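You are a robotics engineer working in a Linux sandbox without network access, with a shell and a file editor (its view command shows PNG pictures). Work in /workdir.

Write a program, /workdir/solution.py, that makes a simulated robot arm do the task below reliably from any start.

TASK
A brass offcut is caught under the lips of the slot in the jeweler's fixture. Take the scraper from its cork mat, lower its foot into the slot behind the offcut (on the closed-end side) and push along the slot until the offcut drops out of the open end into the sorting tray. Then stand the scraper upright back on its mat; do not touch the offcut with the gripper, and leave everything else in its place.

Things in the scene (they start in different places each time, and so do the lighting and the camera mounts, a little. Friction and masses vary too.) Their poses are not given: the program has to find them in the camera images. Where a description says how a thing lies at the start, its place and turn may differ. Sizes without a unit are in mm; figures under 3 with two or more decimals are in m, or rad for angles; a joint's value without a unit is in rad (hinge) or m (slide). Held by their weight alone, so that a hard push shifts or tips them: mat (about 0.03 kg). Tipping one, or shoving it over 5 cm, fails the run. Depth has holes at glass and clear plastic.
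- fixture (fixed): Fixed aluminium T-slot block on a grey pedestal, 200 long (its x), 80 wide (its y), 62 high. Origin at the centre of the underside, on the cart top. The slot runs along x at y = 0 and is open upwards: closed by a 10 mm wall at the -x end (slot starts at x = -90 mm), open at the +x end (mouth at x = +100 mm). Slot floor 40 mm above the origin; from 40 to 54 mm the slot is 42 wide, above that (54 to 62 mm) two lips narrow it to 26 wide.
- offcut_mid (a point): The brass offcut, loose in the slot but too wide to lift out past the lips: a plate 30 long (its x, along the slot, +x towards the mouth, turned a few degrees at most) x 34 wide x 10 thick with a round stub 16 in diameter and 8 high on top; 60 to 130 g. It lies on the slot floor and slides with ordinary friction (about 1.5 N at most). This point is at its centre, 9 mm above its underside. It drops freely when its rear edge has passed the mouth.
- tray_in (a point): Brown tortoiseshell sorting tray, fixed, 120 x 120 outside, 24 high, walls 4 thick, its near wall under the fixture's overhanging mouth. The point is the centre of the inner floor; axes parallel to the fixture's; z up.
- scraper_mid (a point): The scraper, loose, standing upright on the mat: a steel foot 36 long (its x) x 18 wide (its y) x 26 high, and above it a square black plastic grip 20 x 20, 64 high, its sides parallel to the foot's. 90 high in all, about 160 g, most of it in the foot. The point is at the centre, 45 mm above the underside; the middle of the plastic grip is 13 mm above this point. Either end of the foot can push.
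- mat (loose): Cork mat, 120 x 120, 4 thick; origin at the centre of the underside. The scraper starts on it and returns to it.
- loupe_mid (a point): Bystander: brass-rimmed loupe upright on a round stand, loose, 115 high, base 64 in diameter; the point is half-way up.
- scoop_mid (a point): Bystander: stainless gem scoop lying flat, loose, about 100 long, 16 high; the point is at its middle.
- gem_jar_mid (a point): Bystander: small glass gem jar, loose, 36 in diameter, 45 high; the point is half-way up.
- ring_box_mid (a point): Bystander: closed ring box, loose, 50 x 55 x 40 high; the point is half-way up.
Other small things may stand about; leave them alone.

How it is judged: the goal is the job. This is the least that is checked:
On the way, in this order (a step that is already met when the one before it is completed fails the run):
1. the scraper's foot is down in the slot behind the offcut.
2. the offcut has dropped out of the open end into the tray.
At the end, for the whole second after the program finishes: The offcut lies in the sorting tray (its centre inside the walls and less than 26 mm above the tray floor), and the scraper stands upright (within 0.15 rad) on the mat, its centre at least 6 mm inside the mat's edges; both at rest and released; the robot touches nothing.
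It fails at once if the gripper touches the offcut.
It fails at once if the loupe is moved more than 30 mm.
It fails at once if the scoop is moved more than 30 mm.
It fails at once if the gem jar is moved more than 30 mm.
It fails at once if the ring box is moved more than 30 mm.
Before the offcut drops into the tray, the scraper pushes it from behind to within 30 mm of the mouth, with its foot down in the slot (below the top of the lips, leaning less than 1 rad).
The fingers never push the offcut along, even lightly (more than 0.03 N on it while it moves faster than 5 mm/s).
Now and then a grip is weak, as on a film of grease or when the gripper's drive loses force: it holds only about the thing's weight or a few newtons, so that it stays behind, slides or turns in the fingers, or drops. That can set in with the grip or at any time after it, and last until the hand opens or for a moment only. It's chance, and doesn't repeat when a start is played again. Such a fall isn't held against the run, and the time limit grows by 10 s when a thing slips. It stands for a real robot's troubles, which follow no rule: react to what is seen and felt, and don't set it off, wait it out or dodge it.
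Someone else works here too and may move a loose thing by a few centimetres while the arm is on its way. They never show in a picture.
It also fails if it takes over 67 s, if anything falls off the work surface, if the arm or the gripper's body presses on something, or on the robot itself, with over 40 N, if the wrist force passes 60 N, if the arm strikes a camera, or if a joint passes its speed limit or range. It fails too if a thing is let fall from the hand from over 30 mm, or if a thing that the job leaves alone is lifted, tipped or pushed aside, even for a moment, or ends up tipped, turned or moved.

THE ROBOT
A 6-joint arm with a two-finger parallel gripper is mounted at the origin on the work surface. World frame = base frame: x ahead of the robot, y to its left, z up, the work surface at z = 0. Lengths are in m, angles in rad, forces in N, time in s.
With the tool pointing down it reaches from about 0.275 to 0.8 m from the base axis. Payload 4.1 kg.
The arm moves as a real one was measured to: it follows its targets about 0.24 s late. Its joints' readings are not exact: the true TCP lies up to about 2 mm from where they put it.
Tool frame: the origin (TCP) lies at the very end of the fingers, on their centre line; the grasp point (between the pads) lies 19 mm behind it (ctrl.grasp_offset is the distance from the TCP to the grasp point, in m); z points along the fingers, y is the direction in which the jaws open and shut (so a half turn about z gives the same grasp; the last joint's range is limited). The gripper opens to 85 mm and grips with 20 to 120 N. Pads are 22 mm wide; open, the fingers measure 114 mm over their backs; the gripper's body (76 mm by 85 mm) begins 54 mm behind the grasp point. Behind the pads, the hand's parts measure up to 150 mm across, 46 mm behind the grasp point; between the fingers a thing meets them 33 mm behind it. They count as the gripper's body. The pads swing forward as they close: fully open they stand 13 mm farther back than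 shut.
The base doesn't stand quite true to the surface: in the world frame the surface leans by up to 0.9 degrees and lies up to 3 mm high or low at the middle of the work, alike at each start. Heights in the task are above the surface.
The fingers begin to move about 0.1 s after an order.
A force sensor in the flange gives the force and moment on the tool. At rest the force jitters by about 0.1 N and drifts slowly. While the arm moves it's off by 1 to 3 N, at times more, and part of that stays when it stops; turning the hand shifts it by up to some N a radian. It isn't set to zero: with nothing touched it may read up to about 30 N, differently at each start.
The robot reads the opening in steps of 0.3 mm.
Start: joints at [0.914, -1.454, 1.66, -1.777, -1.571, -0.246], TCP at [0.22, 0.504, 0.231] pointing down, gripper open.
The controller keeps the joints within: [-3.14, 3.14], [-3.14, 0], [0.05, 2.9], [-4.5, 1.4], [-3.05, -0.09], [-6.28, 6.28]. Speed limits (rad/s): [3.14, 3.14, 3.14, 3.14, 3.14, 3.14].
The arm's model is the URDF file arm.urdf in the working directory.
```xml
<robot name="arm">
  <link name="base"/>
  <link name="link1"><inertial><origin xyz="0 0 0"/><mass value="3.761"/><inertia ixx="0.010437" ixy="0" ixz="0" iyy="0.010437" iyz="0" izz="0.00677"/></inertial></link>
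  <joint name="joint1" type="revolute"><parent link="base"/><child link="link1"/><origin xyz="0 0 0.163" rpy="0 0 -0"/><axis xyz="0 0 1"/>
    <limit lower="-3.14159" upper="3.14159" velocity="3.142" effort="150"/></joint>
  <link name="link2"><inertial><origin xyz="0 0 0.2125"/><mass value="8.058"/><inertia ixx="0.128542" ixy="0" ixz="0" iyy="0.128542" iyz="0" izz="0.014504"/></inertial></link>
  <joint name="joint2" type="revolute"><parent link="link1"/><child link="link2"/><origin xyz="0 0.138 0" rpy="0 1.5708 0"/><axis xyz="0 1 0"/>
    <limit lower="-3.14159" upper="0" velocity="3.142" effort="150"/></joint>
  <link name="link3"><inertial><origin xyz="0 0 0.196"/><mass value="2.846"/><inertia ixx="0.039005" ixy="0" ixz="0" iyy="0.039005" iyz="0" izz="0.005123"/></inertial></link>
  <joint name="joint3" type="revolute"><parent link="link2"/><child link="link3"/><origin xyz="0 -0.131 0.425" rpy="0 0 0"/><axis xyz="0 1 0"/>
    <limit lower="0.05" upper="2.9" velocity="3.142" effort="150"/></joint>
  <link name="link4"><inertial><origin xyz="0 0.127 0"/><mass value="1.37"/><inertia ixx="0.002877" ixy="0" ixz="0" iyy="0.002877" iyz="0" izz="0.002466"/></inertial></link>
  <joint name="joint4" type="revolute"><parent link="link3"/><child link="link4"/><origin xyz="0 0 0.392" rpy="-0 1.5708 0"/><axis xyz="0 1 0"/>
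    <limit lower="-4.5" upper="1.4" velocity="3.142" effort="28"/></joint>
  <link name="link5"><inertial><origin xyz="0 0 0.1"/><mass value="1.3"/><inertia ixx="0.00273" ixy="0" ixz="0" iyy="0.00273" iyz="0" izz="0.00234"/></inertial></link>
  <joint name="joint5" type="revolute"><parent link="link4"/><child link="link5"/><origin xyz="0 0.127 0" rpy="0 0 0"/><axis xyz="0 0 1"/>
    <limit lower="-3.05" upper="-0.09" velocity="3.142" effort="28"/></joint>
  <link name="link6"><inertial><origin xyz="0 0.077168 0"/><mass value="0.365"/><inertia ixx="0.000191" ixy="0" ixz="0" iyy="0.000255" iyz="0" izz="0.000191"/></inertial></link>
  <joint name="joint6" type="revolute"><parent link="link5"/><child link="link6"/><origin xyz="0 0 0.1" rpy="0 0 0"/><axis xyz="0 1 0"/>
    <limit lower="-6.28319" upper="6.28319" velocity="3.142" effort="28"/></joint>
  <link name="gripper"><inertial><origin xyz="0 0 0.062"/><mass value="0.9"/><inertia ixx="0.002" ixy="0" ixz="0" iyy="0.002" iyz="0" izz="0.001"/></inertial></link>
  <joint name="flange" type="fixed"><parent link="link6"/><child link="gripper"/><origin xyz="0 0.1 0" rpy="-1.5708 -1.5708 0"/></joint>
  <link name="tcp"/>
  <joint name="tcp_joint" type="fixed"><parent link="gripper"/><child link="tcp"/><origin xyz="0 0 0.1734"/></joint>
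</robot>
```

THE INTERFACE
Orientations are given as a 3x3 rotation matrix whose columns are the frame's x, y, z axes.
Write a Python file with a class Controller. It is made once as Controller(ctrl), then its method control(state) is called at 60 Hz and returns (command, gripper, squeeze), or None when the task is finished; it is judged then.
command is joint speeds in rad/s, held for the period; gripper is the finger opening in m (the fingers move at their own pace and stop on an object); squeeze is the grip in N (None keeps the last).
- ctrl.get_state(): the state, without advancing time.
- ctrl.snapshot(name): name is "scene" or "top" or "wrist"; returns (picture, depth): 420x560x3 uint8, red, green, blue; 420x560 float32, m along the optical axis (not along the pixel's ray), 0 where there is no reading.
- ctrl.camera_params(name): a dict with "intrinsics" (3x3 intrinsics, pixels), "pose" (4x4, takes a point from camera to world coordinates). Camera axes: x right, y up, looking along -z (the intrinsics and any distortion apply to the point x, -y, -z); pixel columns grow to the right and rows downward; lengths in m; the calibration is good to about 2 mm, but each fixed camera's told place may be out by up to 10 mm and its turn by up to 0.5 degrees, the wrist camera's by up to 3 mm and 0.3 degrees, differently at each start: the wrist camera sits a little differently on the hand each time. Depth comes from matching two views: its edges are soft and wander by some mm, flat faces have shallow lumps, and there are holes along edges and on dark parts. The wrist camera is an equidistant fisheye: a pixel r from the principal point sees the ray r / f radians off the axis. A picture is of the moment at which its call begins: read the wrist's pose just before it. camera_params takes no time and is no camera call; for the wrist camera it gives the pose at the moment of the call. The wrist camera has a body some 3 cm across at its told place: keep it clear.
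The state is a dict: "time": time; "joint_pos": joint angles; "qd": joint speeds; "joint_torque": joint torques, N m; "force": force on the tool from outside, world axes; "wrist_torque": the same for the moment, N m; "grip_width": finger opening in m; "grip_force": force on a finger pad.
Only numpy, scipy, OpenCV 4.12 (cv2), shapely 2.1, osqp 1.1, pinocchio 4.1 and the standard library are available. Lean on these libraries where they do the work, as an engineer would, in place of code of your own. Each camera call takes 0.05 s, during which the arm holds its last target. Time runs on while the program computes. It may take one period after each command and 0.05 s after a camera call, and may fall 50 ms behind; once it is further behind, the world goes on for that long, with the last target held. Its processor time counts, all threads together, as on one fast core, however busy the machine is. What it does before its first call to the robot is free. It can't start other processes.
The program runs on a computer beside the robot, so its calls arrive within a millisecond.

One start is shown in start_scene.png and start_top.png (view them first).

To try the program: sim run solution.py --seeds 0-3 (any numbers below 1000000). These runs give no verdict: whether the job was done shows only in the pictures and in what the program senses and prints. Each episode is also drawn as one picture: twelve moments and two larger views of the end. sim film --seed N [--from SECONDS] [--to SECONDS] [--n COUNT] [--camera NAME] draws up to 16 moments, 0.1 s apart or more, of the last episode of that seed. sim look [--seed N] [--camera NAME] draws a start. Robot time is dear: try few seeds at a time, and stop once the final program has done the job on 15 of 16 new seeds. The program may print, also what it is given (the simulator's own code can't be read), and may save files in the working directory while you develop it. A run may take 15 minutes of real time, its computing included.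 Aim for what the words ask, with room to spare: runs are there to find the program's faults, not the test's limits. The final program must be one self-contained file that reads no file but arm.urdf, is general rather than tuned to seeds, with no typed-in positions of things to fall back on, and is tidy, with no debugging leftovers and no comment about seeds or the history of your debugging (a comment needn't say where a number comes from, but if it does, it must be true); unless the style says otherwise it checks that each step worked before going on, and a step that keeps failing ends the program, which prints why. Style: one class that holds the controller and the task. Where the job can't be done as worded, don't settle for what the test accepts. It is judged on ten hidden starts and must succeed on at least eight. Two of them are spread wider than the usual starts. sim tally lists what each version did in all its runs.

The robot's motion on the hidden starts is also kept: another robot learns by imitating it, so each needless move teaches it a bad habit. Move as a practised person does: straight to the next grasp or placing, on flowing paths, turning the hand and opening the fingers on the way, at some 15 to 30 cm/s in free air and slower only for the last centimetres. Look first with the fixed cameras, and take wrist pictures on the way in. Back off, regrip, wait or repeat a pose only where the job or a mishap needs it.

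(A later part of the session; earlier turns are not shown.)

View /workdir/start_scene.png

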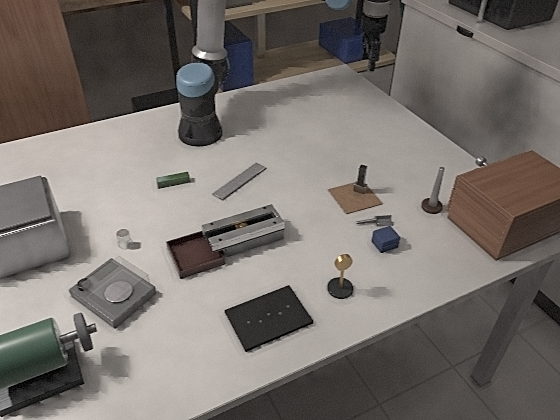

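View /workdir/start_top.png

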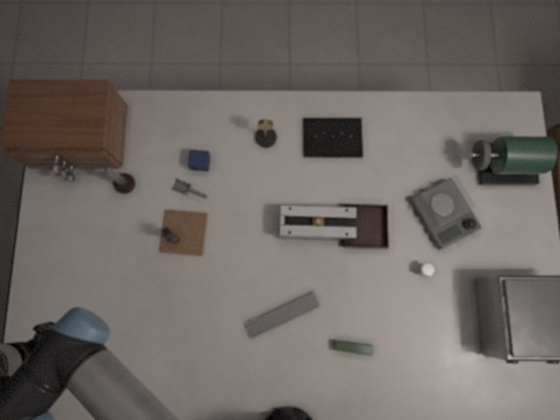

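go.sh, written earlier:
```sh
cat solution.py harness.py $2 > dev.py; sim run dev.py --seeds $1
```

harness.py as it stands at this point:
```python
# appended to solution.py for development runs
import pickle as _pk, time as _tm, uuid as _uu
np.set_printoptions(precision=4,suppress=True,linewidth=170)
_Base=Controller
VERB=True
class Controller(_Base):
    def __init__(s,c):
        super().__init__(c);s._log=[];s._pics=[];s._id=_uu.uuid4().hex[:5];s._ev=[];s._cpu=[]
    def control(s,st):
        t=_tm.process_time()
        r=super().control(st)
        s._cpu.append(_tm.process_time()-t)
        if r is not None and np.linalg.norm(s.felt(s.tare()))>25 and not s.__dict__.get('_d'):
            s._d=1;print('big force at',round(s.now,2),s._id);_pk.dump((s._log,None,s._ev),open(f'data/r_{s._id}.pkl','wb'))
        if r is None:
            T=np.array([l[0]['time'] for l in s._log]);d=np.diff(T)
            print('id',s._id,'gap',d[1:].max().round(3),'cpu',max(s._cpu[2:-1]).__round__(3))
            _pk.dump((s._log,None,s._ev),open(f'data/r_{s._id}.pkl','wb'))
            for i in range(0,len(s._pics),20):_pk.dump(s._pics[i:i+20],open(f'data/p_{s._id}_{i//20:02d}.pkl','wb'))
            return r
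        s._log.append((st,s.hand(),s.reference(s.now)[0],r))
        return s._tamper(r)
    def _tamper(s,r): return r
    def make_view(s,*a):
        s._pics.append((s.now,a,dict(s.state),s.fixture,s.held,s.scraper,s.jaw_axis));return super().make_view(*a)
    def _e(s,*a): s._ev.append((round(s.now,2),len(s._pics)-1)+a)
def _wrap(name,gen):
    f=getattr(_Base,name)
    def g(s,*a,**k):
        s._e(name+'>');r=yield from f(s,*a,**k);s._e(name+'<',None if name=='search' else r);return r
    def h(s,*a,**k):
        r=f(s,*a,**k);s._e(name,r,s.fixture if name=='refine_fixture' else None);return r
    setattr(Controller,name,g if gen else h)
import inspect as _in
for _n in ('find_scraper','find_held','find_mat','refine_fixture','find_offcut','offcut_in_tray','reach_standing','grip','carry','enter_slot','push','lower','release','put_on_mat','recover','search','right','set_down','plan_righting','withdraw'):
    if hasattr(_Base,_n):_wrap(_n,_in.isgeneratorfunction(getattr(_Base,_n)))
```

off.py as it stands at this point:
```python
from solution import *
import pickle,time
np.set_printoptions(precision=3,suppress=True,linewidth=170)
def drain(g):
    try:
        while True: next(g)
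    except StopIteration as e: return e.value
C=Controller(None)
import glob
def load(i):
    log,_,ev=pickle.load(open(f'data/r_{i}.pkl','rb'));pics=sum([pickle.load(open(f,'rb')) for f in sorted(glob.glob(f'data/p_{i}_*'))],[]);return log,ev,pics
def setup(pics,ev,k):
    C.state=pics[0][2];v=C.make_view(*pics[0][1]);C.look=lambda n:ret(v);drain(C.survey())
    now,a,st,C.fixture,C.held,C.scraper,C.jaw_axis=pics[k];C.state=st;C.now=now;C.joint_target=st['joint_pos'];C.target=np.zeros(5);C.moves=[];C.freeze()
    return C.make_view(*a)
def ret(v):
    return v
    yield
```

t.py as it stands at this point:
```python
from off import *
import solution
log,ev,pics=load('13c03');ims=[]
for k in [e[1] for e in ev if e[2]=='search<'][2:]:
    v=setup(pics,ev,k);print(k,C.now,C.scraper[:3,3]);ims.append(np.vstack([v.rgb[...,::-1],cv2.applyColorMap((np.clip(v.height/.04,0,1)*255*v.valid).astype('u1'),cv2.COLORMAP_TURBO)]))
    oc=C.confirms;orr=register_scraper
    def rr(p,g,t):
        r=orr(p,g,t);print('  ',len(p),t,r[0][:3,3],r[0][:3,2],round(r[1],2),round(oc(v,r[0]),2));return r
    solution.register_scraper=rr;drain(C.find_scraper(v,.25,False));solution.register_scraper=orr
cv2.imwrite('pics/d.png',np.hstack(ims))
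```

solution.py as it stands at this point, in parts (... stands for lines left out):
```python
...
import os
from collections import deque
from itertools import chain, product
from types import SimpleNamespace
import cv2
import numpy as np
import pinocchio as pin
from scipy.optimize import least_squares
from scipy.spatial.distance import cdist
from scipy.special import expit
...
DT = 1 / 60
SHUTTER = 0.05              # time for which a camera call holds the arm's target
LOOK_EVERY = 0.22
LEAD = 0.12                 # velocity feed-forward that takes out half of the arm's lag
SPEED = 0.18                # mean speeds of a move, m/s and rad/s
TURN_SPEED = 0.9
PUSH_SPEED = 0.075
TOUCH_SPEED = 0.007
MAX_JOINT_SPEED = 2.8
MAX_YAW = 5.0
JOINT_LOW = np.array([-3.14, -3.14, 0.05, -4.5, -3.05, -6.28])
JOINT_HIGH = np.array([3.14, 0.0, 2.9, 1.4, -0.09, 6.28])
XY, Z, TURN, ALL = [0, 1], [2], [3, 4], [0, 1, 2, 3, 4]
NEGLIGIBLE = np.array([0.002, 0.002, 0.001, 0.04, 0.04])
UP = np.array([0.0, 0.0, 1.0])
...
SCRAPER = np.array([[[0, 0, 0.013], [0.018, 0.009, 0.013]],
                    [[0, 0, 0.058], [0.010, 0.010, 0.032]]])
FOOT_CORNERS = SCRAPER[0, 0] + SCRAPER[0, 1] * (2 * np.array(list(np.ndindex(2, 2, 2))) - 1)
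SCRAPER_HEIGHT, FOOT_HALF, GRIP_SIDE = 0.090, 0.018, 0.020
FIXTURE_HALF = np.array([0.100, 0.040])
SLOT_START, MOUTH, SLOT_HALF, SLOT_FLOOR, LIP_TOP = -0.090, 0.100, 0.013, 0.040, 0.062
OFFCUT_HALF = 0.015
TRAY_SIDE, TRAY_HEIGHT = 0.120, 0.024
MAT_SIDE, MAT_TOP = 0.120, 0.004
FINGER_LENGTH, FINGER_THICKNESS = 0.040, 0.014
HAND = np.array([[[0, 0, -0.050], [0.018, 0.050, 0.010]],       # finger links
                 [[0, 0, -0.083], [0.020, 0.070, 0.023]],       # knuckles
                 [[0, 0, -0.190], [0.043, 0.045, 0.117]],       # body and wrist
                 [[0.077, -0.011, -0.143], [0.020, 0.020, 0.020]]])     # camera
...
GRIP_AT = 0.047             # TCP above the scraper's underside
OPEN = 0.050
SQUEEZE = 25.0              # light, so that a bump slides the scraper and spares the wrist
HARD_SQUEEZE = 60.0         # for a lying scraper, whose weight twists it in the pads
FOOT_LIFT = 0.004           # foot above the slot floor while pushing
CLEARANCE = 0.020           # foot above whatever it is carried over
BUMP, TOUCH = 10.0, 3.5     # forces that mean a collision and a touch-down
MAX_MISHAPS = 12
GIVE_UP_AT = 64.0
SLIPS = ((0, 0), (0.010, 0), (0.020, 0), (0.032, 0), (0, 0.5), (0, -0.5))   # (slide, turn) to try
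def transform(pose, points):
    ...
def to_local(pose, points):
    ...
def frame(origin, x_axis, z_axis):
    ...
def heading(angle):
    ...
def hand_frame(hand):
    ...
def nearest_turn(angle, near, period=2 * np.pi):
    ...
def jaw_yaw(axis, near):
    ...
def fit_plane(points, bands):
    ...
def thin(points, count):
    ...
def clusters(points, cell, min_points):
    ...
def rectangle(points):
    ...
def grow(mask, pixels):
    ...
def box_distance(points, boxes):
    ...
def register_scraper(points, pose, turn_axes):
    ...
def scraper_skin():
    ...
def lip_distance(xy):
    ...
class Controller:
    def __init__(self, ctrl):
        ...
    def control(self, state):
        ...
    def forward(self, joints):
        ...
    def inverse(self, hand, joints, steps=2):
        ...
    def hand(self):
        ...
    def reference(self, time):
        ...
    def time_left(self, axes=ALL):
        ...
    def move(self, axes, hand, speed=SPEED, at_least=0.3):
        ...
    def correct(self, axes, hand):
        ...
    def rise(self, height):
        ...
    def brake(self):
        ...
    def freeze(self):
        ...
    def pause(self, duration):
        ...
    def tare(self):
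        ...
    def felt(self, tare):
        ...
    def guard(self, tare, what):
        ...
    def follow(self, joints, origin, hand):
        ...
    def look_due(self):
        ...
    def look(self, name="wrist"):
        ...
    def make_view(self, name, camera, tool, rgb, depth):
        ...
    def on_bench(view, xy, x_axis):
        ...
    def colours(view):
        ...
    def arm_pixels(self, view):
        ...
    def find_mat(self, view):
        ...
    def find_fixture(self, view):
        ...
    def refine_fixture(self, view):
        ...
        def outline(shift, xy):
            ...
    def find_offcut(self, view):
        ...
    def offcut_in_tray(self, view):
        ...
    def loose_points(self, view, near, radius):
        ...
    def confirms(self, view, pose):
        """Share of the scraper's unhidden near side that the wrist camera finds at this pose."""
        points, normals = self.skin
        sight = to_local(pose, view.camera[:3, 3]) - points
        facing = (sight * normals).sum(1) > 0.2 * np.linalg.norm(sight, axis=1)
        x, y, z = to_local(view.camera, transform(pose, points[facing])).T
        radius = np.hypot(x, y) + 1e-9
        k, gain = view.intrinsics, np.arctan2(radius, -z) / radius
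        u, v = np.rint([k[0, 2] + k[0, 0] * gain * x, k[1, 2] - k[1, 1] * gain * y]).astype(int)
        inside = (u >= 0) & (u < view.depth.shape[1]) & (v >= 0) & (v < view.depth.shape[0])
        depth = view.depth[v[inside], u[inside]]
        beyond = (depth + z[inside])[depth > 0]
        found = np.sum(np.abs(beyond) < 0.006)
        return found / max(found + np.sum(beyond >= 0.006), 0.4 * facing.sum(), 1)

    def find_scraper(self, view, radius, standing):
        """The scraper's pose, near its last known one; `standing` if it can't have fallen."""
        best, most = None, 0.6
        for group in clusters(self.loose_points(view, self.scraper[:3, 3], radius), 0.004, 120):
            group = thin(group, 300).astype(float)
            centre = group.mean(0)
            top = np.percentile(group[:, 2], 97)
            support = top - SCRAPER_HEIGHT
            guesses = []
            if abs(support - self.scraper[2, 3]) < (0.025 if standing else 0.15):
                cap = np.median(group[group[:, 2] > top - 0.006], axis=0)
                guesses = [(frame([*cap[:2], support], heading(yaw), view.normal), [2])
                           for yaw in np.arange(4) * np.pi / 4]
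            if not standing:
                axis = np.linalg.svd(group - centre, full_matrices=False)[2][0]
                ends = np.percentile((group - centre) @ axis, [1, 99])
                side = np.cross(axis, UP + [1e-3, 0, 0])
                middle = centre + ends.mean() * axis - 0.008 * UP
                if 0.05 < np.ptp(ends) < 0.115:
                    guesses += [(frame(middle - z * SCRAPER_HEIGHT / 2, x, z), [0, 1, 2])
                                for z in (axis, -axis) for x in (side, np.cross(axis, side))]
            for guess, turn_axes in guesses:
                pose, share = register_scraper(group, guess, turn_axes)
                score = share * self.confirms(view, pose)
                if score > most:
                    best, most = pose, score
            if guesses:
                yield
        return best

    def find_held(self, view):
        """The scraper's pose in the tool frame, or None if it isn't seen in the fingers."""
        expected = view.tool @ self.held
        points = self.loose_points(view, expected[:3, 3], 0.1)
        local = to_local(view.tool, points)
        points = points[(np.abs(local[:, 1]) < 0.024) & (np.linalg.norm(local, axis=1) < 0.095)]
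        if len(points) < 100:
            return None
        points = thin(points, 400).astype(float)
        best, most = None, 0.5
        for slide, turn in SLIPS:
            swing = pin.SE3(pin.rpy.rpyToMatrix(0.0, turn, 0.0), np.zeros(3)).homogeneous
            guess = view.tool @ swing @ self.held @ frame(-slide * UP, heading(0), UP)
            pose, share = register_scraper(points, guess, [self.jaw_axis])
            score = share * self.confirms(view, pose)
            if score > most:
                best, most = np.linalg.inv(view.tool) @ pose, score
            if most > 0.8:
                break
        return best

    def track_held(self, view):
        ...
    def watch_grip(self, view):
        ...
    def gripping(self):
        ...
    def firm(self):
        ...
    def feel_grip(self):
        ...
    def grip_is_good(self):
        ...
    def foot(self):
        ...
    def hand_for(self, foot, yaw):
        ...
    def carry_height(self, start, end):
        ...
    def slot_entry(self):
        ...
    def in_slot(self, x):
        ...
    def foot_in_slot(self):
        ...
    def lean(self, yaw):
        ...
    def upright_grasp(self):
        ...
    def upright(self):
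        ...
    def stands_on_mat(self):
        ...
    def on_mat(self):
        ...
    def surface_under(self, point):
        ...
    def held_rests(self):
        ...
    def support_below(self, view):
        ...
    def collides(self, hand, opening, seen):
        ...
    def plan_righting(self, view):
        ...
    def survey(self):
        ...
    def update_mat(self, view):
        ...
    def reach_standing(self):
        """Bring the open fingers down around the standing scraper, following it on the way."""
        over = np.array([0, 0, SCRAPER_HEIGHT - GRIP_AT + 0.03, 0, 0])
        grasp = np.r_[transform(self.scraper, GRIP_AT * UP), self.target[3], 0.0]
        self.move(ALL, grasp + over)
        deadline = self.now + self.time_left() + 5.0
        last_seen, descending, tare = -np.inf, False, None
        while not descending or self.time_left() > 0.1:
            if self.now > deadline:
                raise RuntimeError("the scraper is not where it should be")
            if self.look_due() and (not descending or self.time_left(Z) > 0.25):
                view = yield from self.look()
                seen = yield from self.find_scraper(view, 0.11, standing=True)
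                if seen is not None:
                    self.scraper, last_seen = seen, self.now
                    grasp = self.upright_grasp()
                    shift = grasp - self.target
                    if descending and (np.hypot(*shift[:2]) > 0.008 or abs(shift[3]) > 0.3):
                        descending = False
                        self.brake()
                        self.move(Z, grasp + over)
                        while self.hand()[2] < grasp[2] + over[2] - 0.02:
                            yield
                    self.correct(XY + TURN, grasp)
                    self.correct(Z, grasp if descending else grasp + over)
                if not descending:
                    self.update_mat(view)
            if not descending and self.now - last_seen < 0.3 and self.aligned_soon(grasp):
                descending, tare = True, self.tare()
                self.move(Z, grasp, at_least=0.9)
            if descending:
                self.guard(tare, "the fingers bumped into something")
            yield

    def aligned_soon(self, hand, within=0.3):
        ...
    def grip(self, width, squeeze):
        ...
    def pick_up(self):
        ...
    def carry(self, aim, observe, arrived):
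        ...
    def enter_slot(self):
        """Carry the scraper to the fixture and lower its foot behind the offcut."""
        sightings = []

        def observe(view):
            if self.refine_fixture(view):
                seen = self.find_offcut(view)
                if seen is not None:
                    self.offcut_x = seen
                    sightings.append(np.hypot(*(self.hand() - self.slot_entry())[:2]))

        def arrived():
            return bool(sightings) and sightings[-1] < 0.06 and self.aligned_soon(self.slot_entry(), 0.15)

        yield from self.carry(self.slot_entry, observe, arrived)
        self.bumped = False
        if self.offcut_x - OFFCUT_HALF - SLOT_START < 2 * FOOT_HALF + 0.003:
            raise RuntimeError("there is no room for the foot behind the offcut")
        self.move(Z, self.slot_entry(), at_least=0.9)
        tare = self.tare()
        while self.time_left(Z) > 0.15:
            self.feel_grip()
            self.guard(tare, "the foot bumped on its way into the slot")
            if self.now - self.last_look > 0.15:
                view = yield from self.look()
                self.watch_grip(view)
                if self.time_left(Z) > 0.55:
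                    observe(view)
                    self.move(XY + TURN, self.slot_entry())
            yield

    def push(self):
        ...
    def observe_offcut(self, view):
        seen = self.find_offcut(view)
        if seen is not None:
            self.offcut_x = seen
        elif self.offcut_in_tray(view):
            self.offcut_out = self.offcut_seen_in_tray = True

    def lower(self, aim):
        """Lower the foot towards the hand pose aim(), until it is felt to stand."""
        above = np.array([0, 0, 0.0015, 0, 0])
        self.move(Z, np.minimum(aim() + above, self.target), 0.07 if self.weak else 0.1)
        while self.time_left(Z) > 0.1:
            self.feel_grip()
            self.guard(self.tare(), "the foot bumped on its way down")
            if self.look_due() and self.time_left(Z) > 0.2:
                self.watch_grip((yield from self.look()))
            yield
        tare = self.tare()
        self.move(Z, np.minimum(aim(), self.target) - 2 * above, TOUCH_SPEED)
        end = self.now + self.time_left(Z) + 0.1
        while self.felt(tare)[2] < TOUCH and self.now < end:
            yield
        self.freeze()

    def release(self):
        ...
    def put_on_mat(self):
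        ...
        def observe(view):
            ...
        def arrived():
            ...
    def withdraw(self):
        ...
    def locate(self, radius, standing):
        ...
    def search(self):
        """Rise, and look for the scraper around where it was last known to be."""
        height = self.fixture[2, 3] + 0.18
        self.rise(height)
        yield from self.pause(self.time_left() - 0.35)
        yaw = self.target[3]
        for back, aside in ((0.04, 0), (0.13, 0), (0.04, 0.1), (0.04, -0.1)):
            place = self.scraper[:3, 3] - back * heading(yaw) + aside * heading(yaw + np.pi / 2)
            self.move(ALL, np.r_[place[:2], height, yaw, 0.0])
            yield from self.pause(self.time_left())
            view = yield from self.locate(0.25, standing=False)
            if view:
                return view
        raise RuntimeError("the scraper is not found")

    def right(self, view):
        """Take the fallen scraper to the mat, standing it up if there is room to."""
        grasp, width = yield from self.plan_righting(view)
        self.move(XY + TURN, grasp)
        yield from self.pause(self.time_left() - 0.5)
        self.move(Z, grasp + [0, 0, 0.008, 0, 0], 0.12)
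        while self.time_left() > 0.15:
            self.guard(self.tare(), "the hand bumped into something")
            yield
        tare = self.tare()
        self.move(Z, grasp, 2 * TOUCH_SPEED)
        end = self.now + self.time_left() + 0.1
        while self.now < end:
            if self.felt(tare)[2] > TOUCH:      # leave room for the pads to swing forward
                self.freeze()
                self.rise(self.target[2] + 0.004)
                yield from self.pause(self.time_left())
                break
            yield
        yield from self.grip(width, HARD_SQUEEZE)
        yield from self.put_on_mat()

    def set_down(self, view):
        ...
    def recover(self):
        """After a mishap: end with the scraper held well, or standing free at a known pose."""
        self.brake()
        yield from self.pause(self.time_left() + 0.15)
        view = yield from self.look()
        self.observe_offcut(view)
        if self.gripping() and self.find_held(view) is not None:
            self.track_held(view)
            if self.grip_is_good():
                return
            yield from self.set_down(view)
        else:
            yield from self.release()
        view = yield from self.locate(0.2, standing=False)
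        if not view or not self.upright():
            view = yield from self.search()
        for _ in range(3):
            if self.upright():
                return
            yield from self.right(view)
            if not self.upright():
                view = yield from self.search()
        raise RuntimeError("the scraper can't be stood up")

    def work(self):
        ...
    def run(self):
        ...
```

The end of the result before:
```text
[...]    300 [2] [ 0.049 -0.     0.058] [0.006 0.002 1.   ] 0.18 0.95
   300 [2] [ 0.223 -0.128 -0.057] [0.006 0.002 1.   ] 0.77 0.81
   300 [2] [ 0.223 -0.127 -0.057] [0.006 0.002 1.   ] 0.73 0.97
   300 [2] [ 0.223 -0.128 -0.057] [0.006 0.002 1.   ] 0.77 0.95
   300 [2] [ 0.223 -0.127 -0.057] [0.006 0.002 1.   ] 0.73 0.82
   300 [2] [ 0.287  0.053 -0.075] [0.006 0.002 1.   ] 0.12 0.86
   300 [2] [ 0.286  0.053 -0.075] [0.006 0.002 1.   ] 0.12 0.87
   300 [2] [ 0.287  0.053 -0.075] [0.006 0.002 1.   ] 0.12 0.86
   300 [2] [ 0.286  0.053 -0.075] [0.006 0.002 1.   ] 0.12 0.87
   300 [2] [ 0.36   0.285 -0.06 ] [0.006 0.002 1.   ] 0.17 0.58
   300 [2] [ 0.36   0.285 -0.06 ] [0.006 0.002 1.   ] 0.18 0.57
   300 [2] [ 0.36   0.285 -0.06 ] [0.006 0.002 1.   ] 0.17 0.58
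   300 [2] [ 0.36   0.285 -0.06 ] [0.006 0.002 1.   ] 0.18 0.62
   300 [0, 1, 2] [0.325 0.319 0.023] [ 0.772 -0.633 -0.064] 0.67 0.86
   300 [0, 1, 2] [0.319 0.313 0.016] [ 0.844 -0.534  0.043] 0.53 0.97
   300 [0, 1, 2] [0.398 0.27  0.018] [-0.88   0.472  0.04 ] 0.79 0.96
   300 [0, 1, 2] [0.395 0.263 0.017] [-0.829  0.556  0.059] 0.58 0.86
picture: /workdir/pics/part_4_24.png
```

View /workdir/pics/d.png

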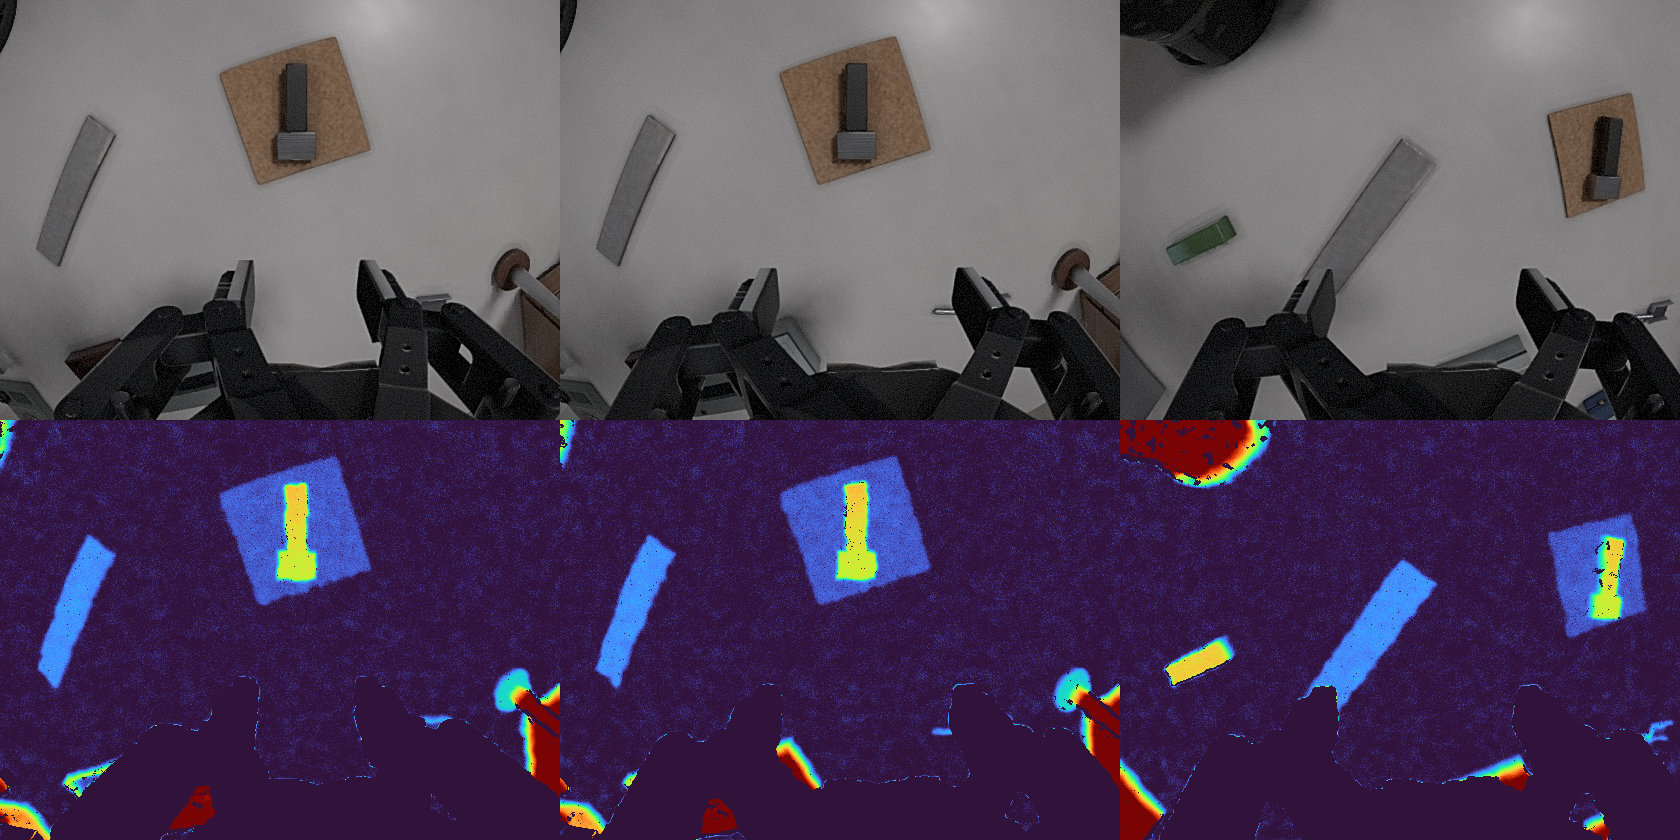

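```bash
cd /workdir; python3 - <<'E'
s=open('solution.py').read()
def sub(a,b):
    global s
    assert s.count(a)==1,a
    s=s.replace(a,b)
sub("""        beyond = (depth + z[inside])[depth > 0]
        found = np.sum(np.abs(beyond) < 0.006)
        return found / max(found + np.sum(beyond >= 0.006), 0.4 * facing.sum(), 1)""",
"""        colour = view.rgb[v[inside], u[inside]].astype(float)
        green_or_blue = colour[:, 1:].max(1) > 1.2 * colour[:, 0] + 10
        beyond = np.where(depth > 0, depth + z[inside], -np.inf)
        found = np.sum((np.abs(beyond) < 0.006) & ~green_or_blue)
        return found / max(np.sum(beyond > -0.006), 0.4 * facing.sum(), 1)""")
sub("""            if abs(support - self.scraper[2, 3]) < (0.025 if standing else 0.15):
""","""            bench = view.plane @ [*centre[:2], 1.0]
            if support > bench - 0.01 and (not standing or abs(support - self.scraper[2, 3]) < 0.025):
""")
sub("""                score = share * self.confirms(view, pose)
                if score > most:
                    best, most = pose, score
            if guesses""","""                sunk = transform(pose, FOOT_CORNERS)[:, 2].min() < bench - 0.005
                away = np.hypot(*(pose - self.scraper)[:2, 3])
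                score = share * self.confirms(view, pose) - 0.4 * away
                if score > most and not sunk:
                    best, most = pose, score
            if guesses""")
sub("        best, most = None, 0.6\n","        best, most = None, 0.55\n")
sub("""            self.move(ALL, np.r_[place[:2], height, yaw, 0.0])
""","""            viewpoint = np.r_[place[:2], height, yaw, 0.0]
            radius = np.hypot(*place[:2])
            viewpoint[:2] *= np.clip(radius, 0.3, 0.78) / radius
            if self.follow(self.joint_target, self.target, viewpoint) is None:
                continue
            self.move(ALL, viewpoint)
""")
sub("above = np.array([0, 0, 0.0015, 0, 0])","above = np.array([0, 0, 0.001, 0, 0])")
sub("""        self.move(Z, np.minimum(aim(), self.target) - 2 * above, TOUCH_SPEED)
        end = self.now + self.time_left(Z) + 0.1
        while self.felt(tare)[2] < TOUCH and self.now < end:
            yield
        self.freeze()
""","""        for _ in range(3):
            if (yield from self.creep(0.003, tare)):
                return
        raise RuntimeError("the foot is not felt to touch down")
""".replace("""        raise RuntimeError("the foot is not felt to touch down")
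""","""        if self.firm():
            raise RuntimeError("the foot is not felt to touch down")
"""))
sub("    def lower(self",'''    def creep(self, depth, tare, speed=TOUCH_SPEED):
        """Go down slowly, by `depth` at most.  Stops and returns True if something is felt."""
        self.move(Z, self.target - depth, speed)
        while self.time_left(Z) > 0.05:
            if self.felt(tare)[2] > TOUCH:
                self.freeze()
                return True
            yield
        return False

    def lower(self''')
sub("TOUCH_SPEED = 0.007","TOUCH_SPEED = 0.005")
i=s.index("        tare = self.tare()\n        self.move(Z, grasp, 2 * TOUCH");j=s.index("        yield from self.grip(width")
s=s[:i]+'''        if (yield from self.creep(0.008, self.tare(), 2 * TOUCH_SPEED)):
            self.rise(self.target[2] + 0.004)       # room for the pads to swing forward
'''+s[j:]
sub("while not descending or self.time_left() > 0.1:","while not descending or self.time_left() > 0.18:")
open('solution.py','w').write(s)
h=open('harness.py').read()
h=h.replace("        if r is None:\n","""        for n,x in (('scraper',None if s.scraper is None or s.held is not None else s.scraper[:2,3].copy()),('mat',None if s.mat is None else s.mat[:2,3].copy()),('offcut',np.array([s.offcut_x]) if s.held is not None and not s.foot_in_slot() and s.offcut_x else None)):
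            o=s.__dict__.get('_'+n)
            if o is not None and x is not None and np.linalg.norm(o-x)>(.022 if s.now<1 else .01):print(f'  [{s.now:.2f} {n} jumped',(x-o).round(3),']')
            s.__dict__['_'+n]=x
        if r is None:
""")
open('harness.py','w').write(h)
E
cat > t.py <<'E'
from off import *
for i in ('13c03','4f47c','697f0'):
  log,ev,pics=load(i)
  for k in [e[1] for e in ev if e[2]=='search<']:
    v=setup(pics,ev,k);r=drain(C.find_scraper(v,.25,False));print(k,None if r is None else (r[:3,3],r[:3,2]))
E
python3 t.py; rm data/r_* data/p_*;  bash go.sh 100-111 | grep -v drawn
```

View /workdir/pics/part_4_24.png

```text
32 (array([0.463, 0.022, 0.014]), array([-0.899,  0.436,  0.047]))
38 (array([0.469, 0.029, 0.014]), array([-0.876,  0.48 ,  0.038]))
47 (array([0.398, 0.27 , 0.019]), array([-0.873,  0.486,  0.035]))
76 (array([0.398, 0.272, 0.018]), array([-0.887,  0.46 ,  0.038]))
79 (array([0.398, 0.27 , 0.018]), array([-0.88 ,  0.472,  0.04 ]))
37 (array([0.402, 0.142, 0.02 ]), array([-0.808,  0.588,  0.043]))
46 (array([0.432, 0.18 , 0.02 ]), array([-0.804,  0.593,  0.041]))
50 (array([0.424, 0.177, 0.02 ]), array([-0.552,  0.833,  0.043]))
37 (array([0.439, 0.125, 0.013]), array([-0.469,  0.866,  0.173]))
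43 (array([0.439, 0.165, 0.016]), array([-0.462,  0.886,  0.039]))
seed 100: ran (12.29 s, 0.07 s of it while the program computed)
  peaks (forces smoothed over 0.04 s; joint_speed as a share of its limit): {'wrist_N': 10.75, 'joint_speed': 0.23}
  printed:
    Done: the offcut is in the tray and the scraper stands on its mat.
    id 05ea5 gap 0.067 cpu 0.027
seed 101: ran (11.82 s, 0.12 s of it while the program computed)
  peaks (forces smoothed over 0.04 s; joint_speed as a share of its limit): {'wrist_N': 16.73, 'joint_speed': 0.71}
  printed:
    Done: the offcut is in the tray and the scraper stands on its mat.
    id 8db20 gap 0.117 cpu 0.032
seed 102: ran (11.83 s, 0.08 s of it while the program computed)
  peaks (forces smoothed over 0.04 s; joint_speed as a share of its limit): {'wrist_N': 9.21, 'joint_speed': 0.69}
  printed:
    Done: the offcut is in the tray and the scraper stands on its mat.
    id 4e205 gap 0.067 cpu 0.031
seed 103: ran (13.35 s)
  peaks (forces smoothed over 0.04 s; joint_speed as a share of its limit): {'wrist_N': 9.2, 'joint_speed': 0.57}
  printed:
    Done: the offcut is in the tray and the scraper stands on its mat.
    id b6b5c gap 0.067 cpu 0.037
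seed 104: ran (11.72 s, 0.07 s of it while the program computed)
  peaks (forces smoothed over 0.04 s; joint_speed as a share of its limit): {'wrist_N': 11.7, 'joint_speed': 0.73}
  printed:
    8.0 s: the grip has gone weak.
    Done: the offcut is in the tray and the scraper stands on its mat.
    id a521c gap 0.067 cpu 0.027
seed 105: ran (12.23 s, 0.07 s of it while the program computed)
  peaks (forces smoothed over 0.04 s; joint_speed as a share of its limit): {'wrist_N': 18.34, 'joint_speed': 0.64}
  printed:
      [1.32 mat jumped [-0.008 -0.015] ]
      [1.58 scraper jumped [-0.011 -0.014] ]
    6.1 s: the grip has gone weak.
    Done: the offcut is in the tray and the scraper stands on its mat.
    id a39c6 gap 0.067 cpu 0.028
seed 106: ran (13.66 s, 0.06 s of it while the program computed)
  peaks (forces smoothed over 0.04 s; joint_speed as a share of its limit): {'wrist_N': 17.15, 'joint_speed': 0.22}
  printed:
    6.0 s: the grip has gone weak.
      [8.47 mat jumped [-0.001 -0.01 ] ]
    Done: the offcut is in the tray and the scraper stands on its mat.
    id 127b4 gap 0.067 cpu 0.028
seed 107: ran (11.88 s)
  peaks (forces smoothed over 0.04 s; joint_speed as a share of its limit): {'wrist_N': 15.3, 'joint_speed': 0.25}
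  printed:
    Done: the offcut is in the tray and the scraper stands on its mat.
    id 25c6d gap 0.067 cpu 0.026
seed 108: ran (13.27 s, 0.08 s of it while the program computed)
  peaks (forces smoothed over 0.04 s; joint_speed as a share of its limit): {'wrist_N': 8.92, 'joint_speed': 0.66}
  printed:
    3.2 s: the grip has gone weak.
    Done: the offcut is in the tray and the scraper stands on its mat.
    id 412a3 gap 0.067 cpu 0.029
seed 109: ran (12.28 s)
  peaks (forces smoothed over 0.04 s; joint_speed as a share of its limit): {'wrist_N': 9.11, 'joint_speed': 0.5}
  printed:
      [1.07 mat jumped [0.005 0.015] ]
      [1.33 scraper jumped [0.007 0.017] ]
    Done: the offcut is in the tray and the scraper stands on its mat.
    id 64e31 gap 0.067 cpu 0.03
seed 110: ran (11.53 s)
  peaks (forces smoothed over 0.04 s; joint_speed as a share of its limit): {'wrist_N': 16.51, 'joint_speed': 0.33}
  printed:
    Done: the offcut is in the tray and the scraper stands on its mat.
    id 15373 gap 0.067 cpu 0.027
seed 111: ran (11.78 s)
  peaks (forces smoothed over 0.04 s; joint_speed as a share of its limit): {'wrist_N': 15.2, 'joint_speed': 0.35}
  printed:
    Done: the offcut is in the tray and the scraper stands on its mat.
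    id 78b3e gap 0.067 cpu 0.026
12 run
```

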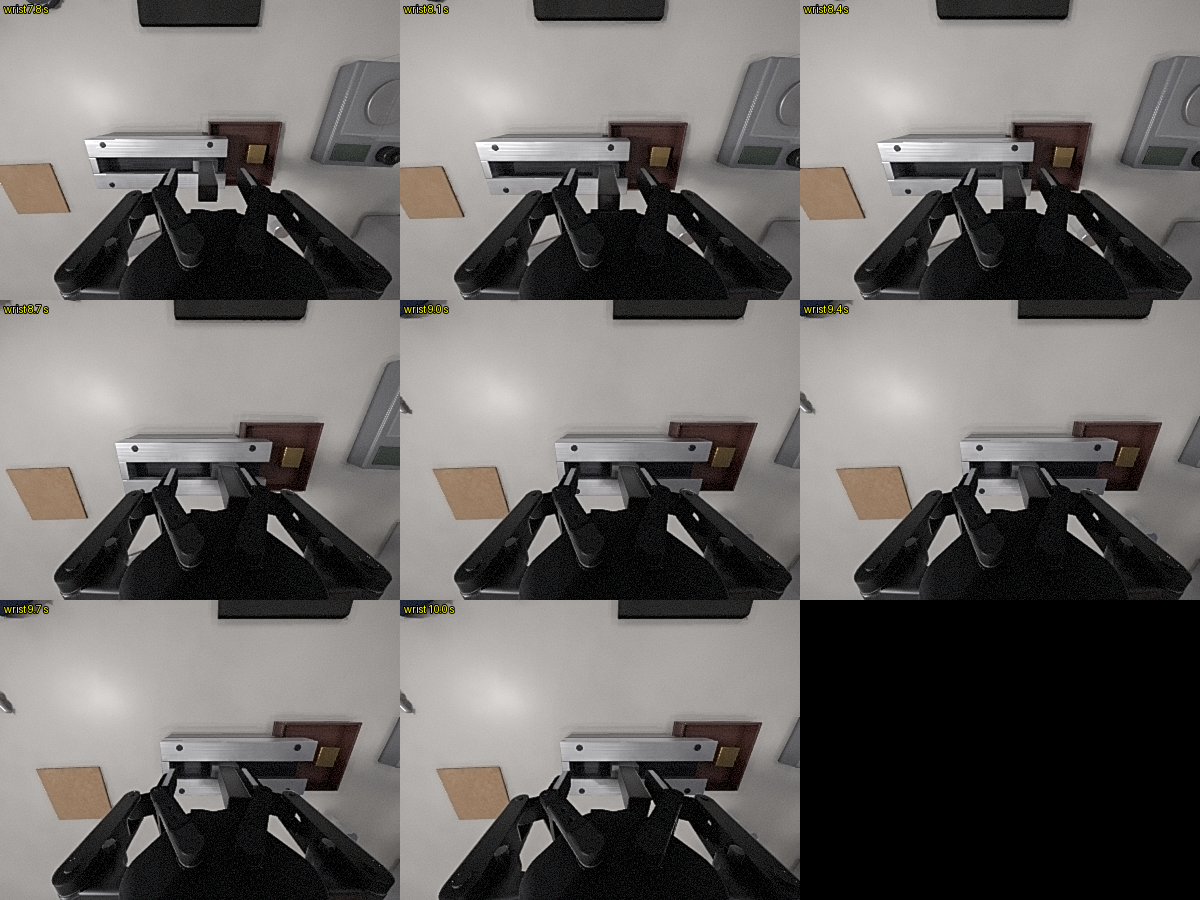

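```bash
cd /workdir; cat > mosaic.py <<'E'
import cv2,numpy as np,glob,sys,os
ims=[]
for s in range(int(sys.argv[1]),int(sys.argv[2])+1):
    f=max(glob.glob(f'pics/film_*_{s}.png'),key=os.path.getmtime);im=cv2.imread(f)
    a=cv2.resize(im[675:1125,600:1200][60:330,90:480],(390,270));b=cv2.resize(im[675:1125,:600][100:340,180:420],(210,210));b=np.vstack([b,np.zeros((60,210,3),'u1')]);cv2.putText(b,str(s),(5,250),0,1,(0,255,255));ims.append(np.hstack([b,a]))
while len(ims)%3:ims.append(ims[0]*0)
cv2.imwrite('pics/m.png',np.vstack([np.hstack(ims[i:i+3]) for i in range(0,len(ims),3)]))
E
python3 mosaic.py 100 111
cat > prof.py <<'E'
import pickle,sys,numpy as np,cv2
rows=[]
for i in sys.argv[1:]:
    log,_,ev=pickle.load(open(f'data/r_{i}.pkl','rb'));t=np.array([l[0]['time'] for l in log]);h=np.array([l[1] for l in log]);F=np.array([l[0]['force'] for l in log]);F-=F[0]
    v=np.linalg.norm(np.gradient(h[:,:3],t,axis=0),axis=1);w=np.gradient(h[:,3],t)
    im=np.full((260,1800,3),255,'u1')
    for k in range(14):cv2.line(im,(k*100,0),(k*100,260),(220,)*3)
    for k in range(5):cv2.line(im,(0,250-k*60),(1400,250-k*60),(220,)*3)
    for y,c in ((v*600,(0,0,0)),(h[:,2]*1000,(255,0,0)),(abs(w)*60,(0,160,0)),(F[:,2]*4+40,(0,0,255)),(np.array([l[0]['grip_width'] for l in log])*1000,(200,0,200))):
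        cv2.polylines(im,[np.c_[t*100,250-y].astype(np.int32)],False,c)
    cv2.polylines(im,[np.c_[1700-h[:,1]*500,255-h[:,2]*1000].astype(np.int32)],False,(0,0,0));rows.append(im)
cv2.imwrite('pics/d.png',np.vstack(rows))
E
python3 prof.py 05ea5 8db20 b6b5c 25c6d 64e31 a39c6 a521c
```

View /workdir/pics/m.png

View /workdir/pics/d.png

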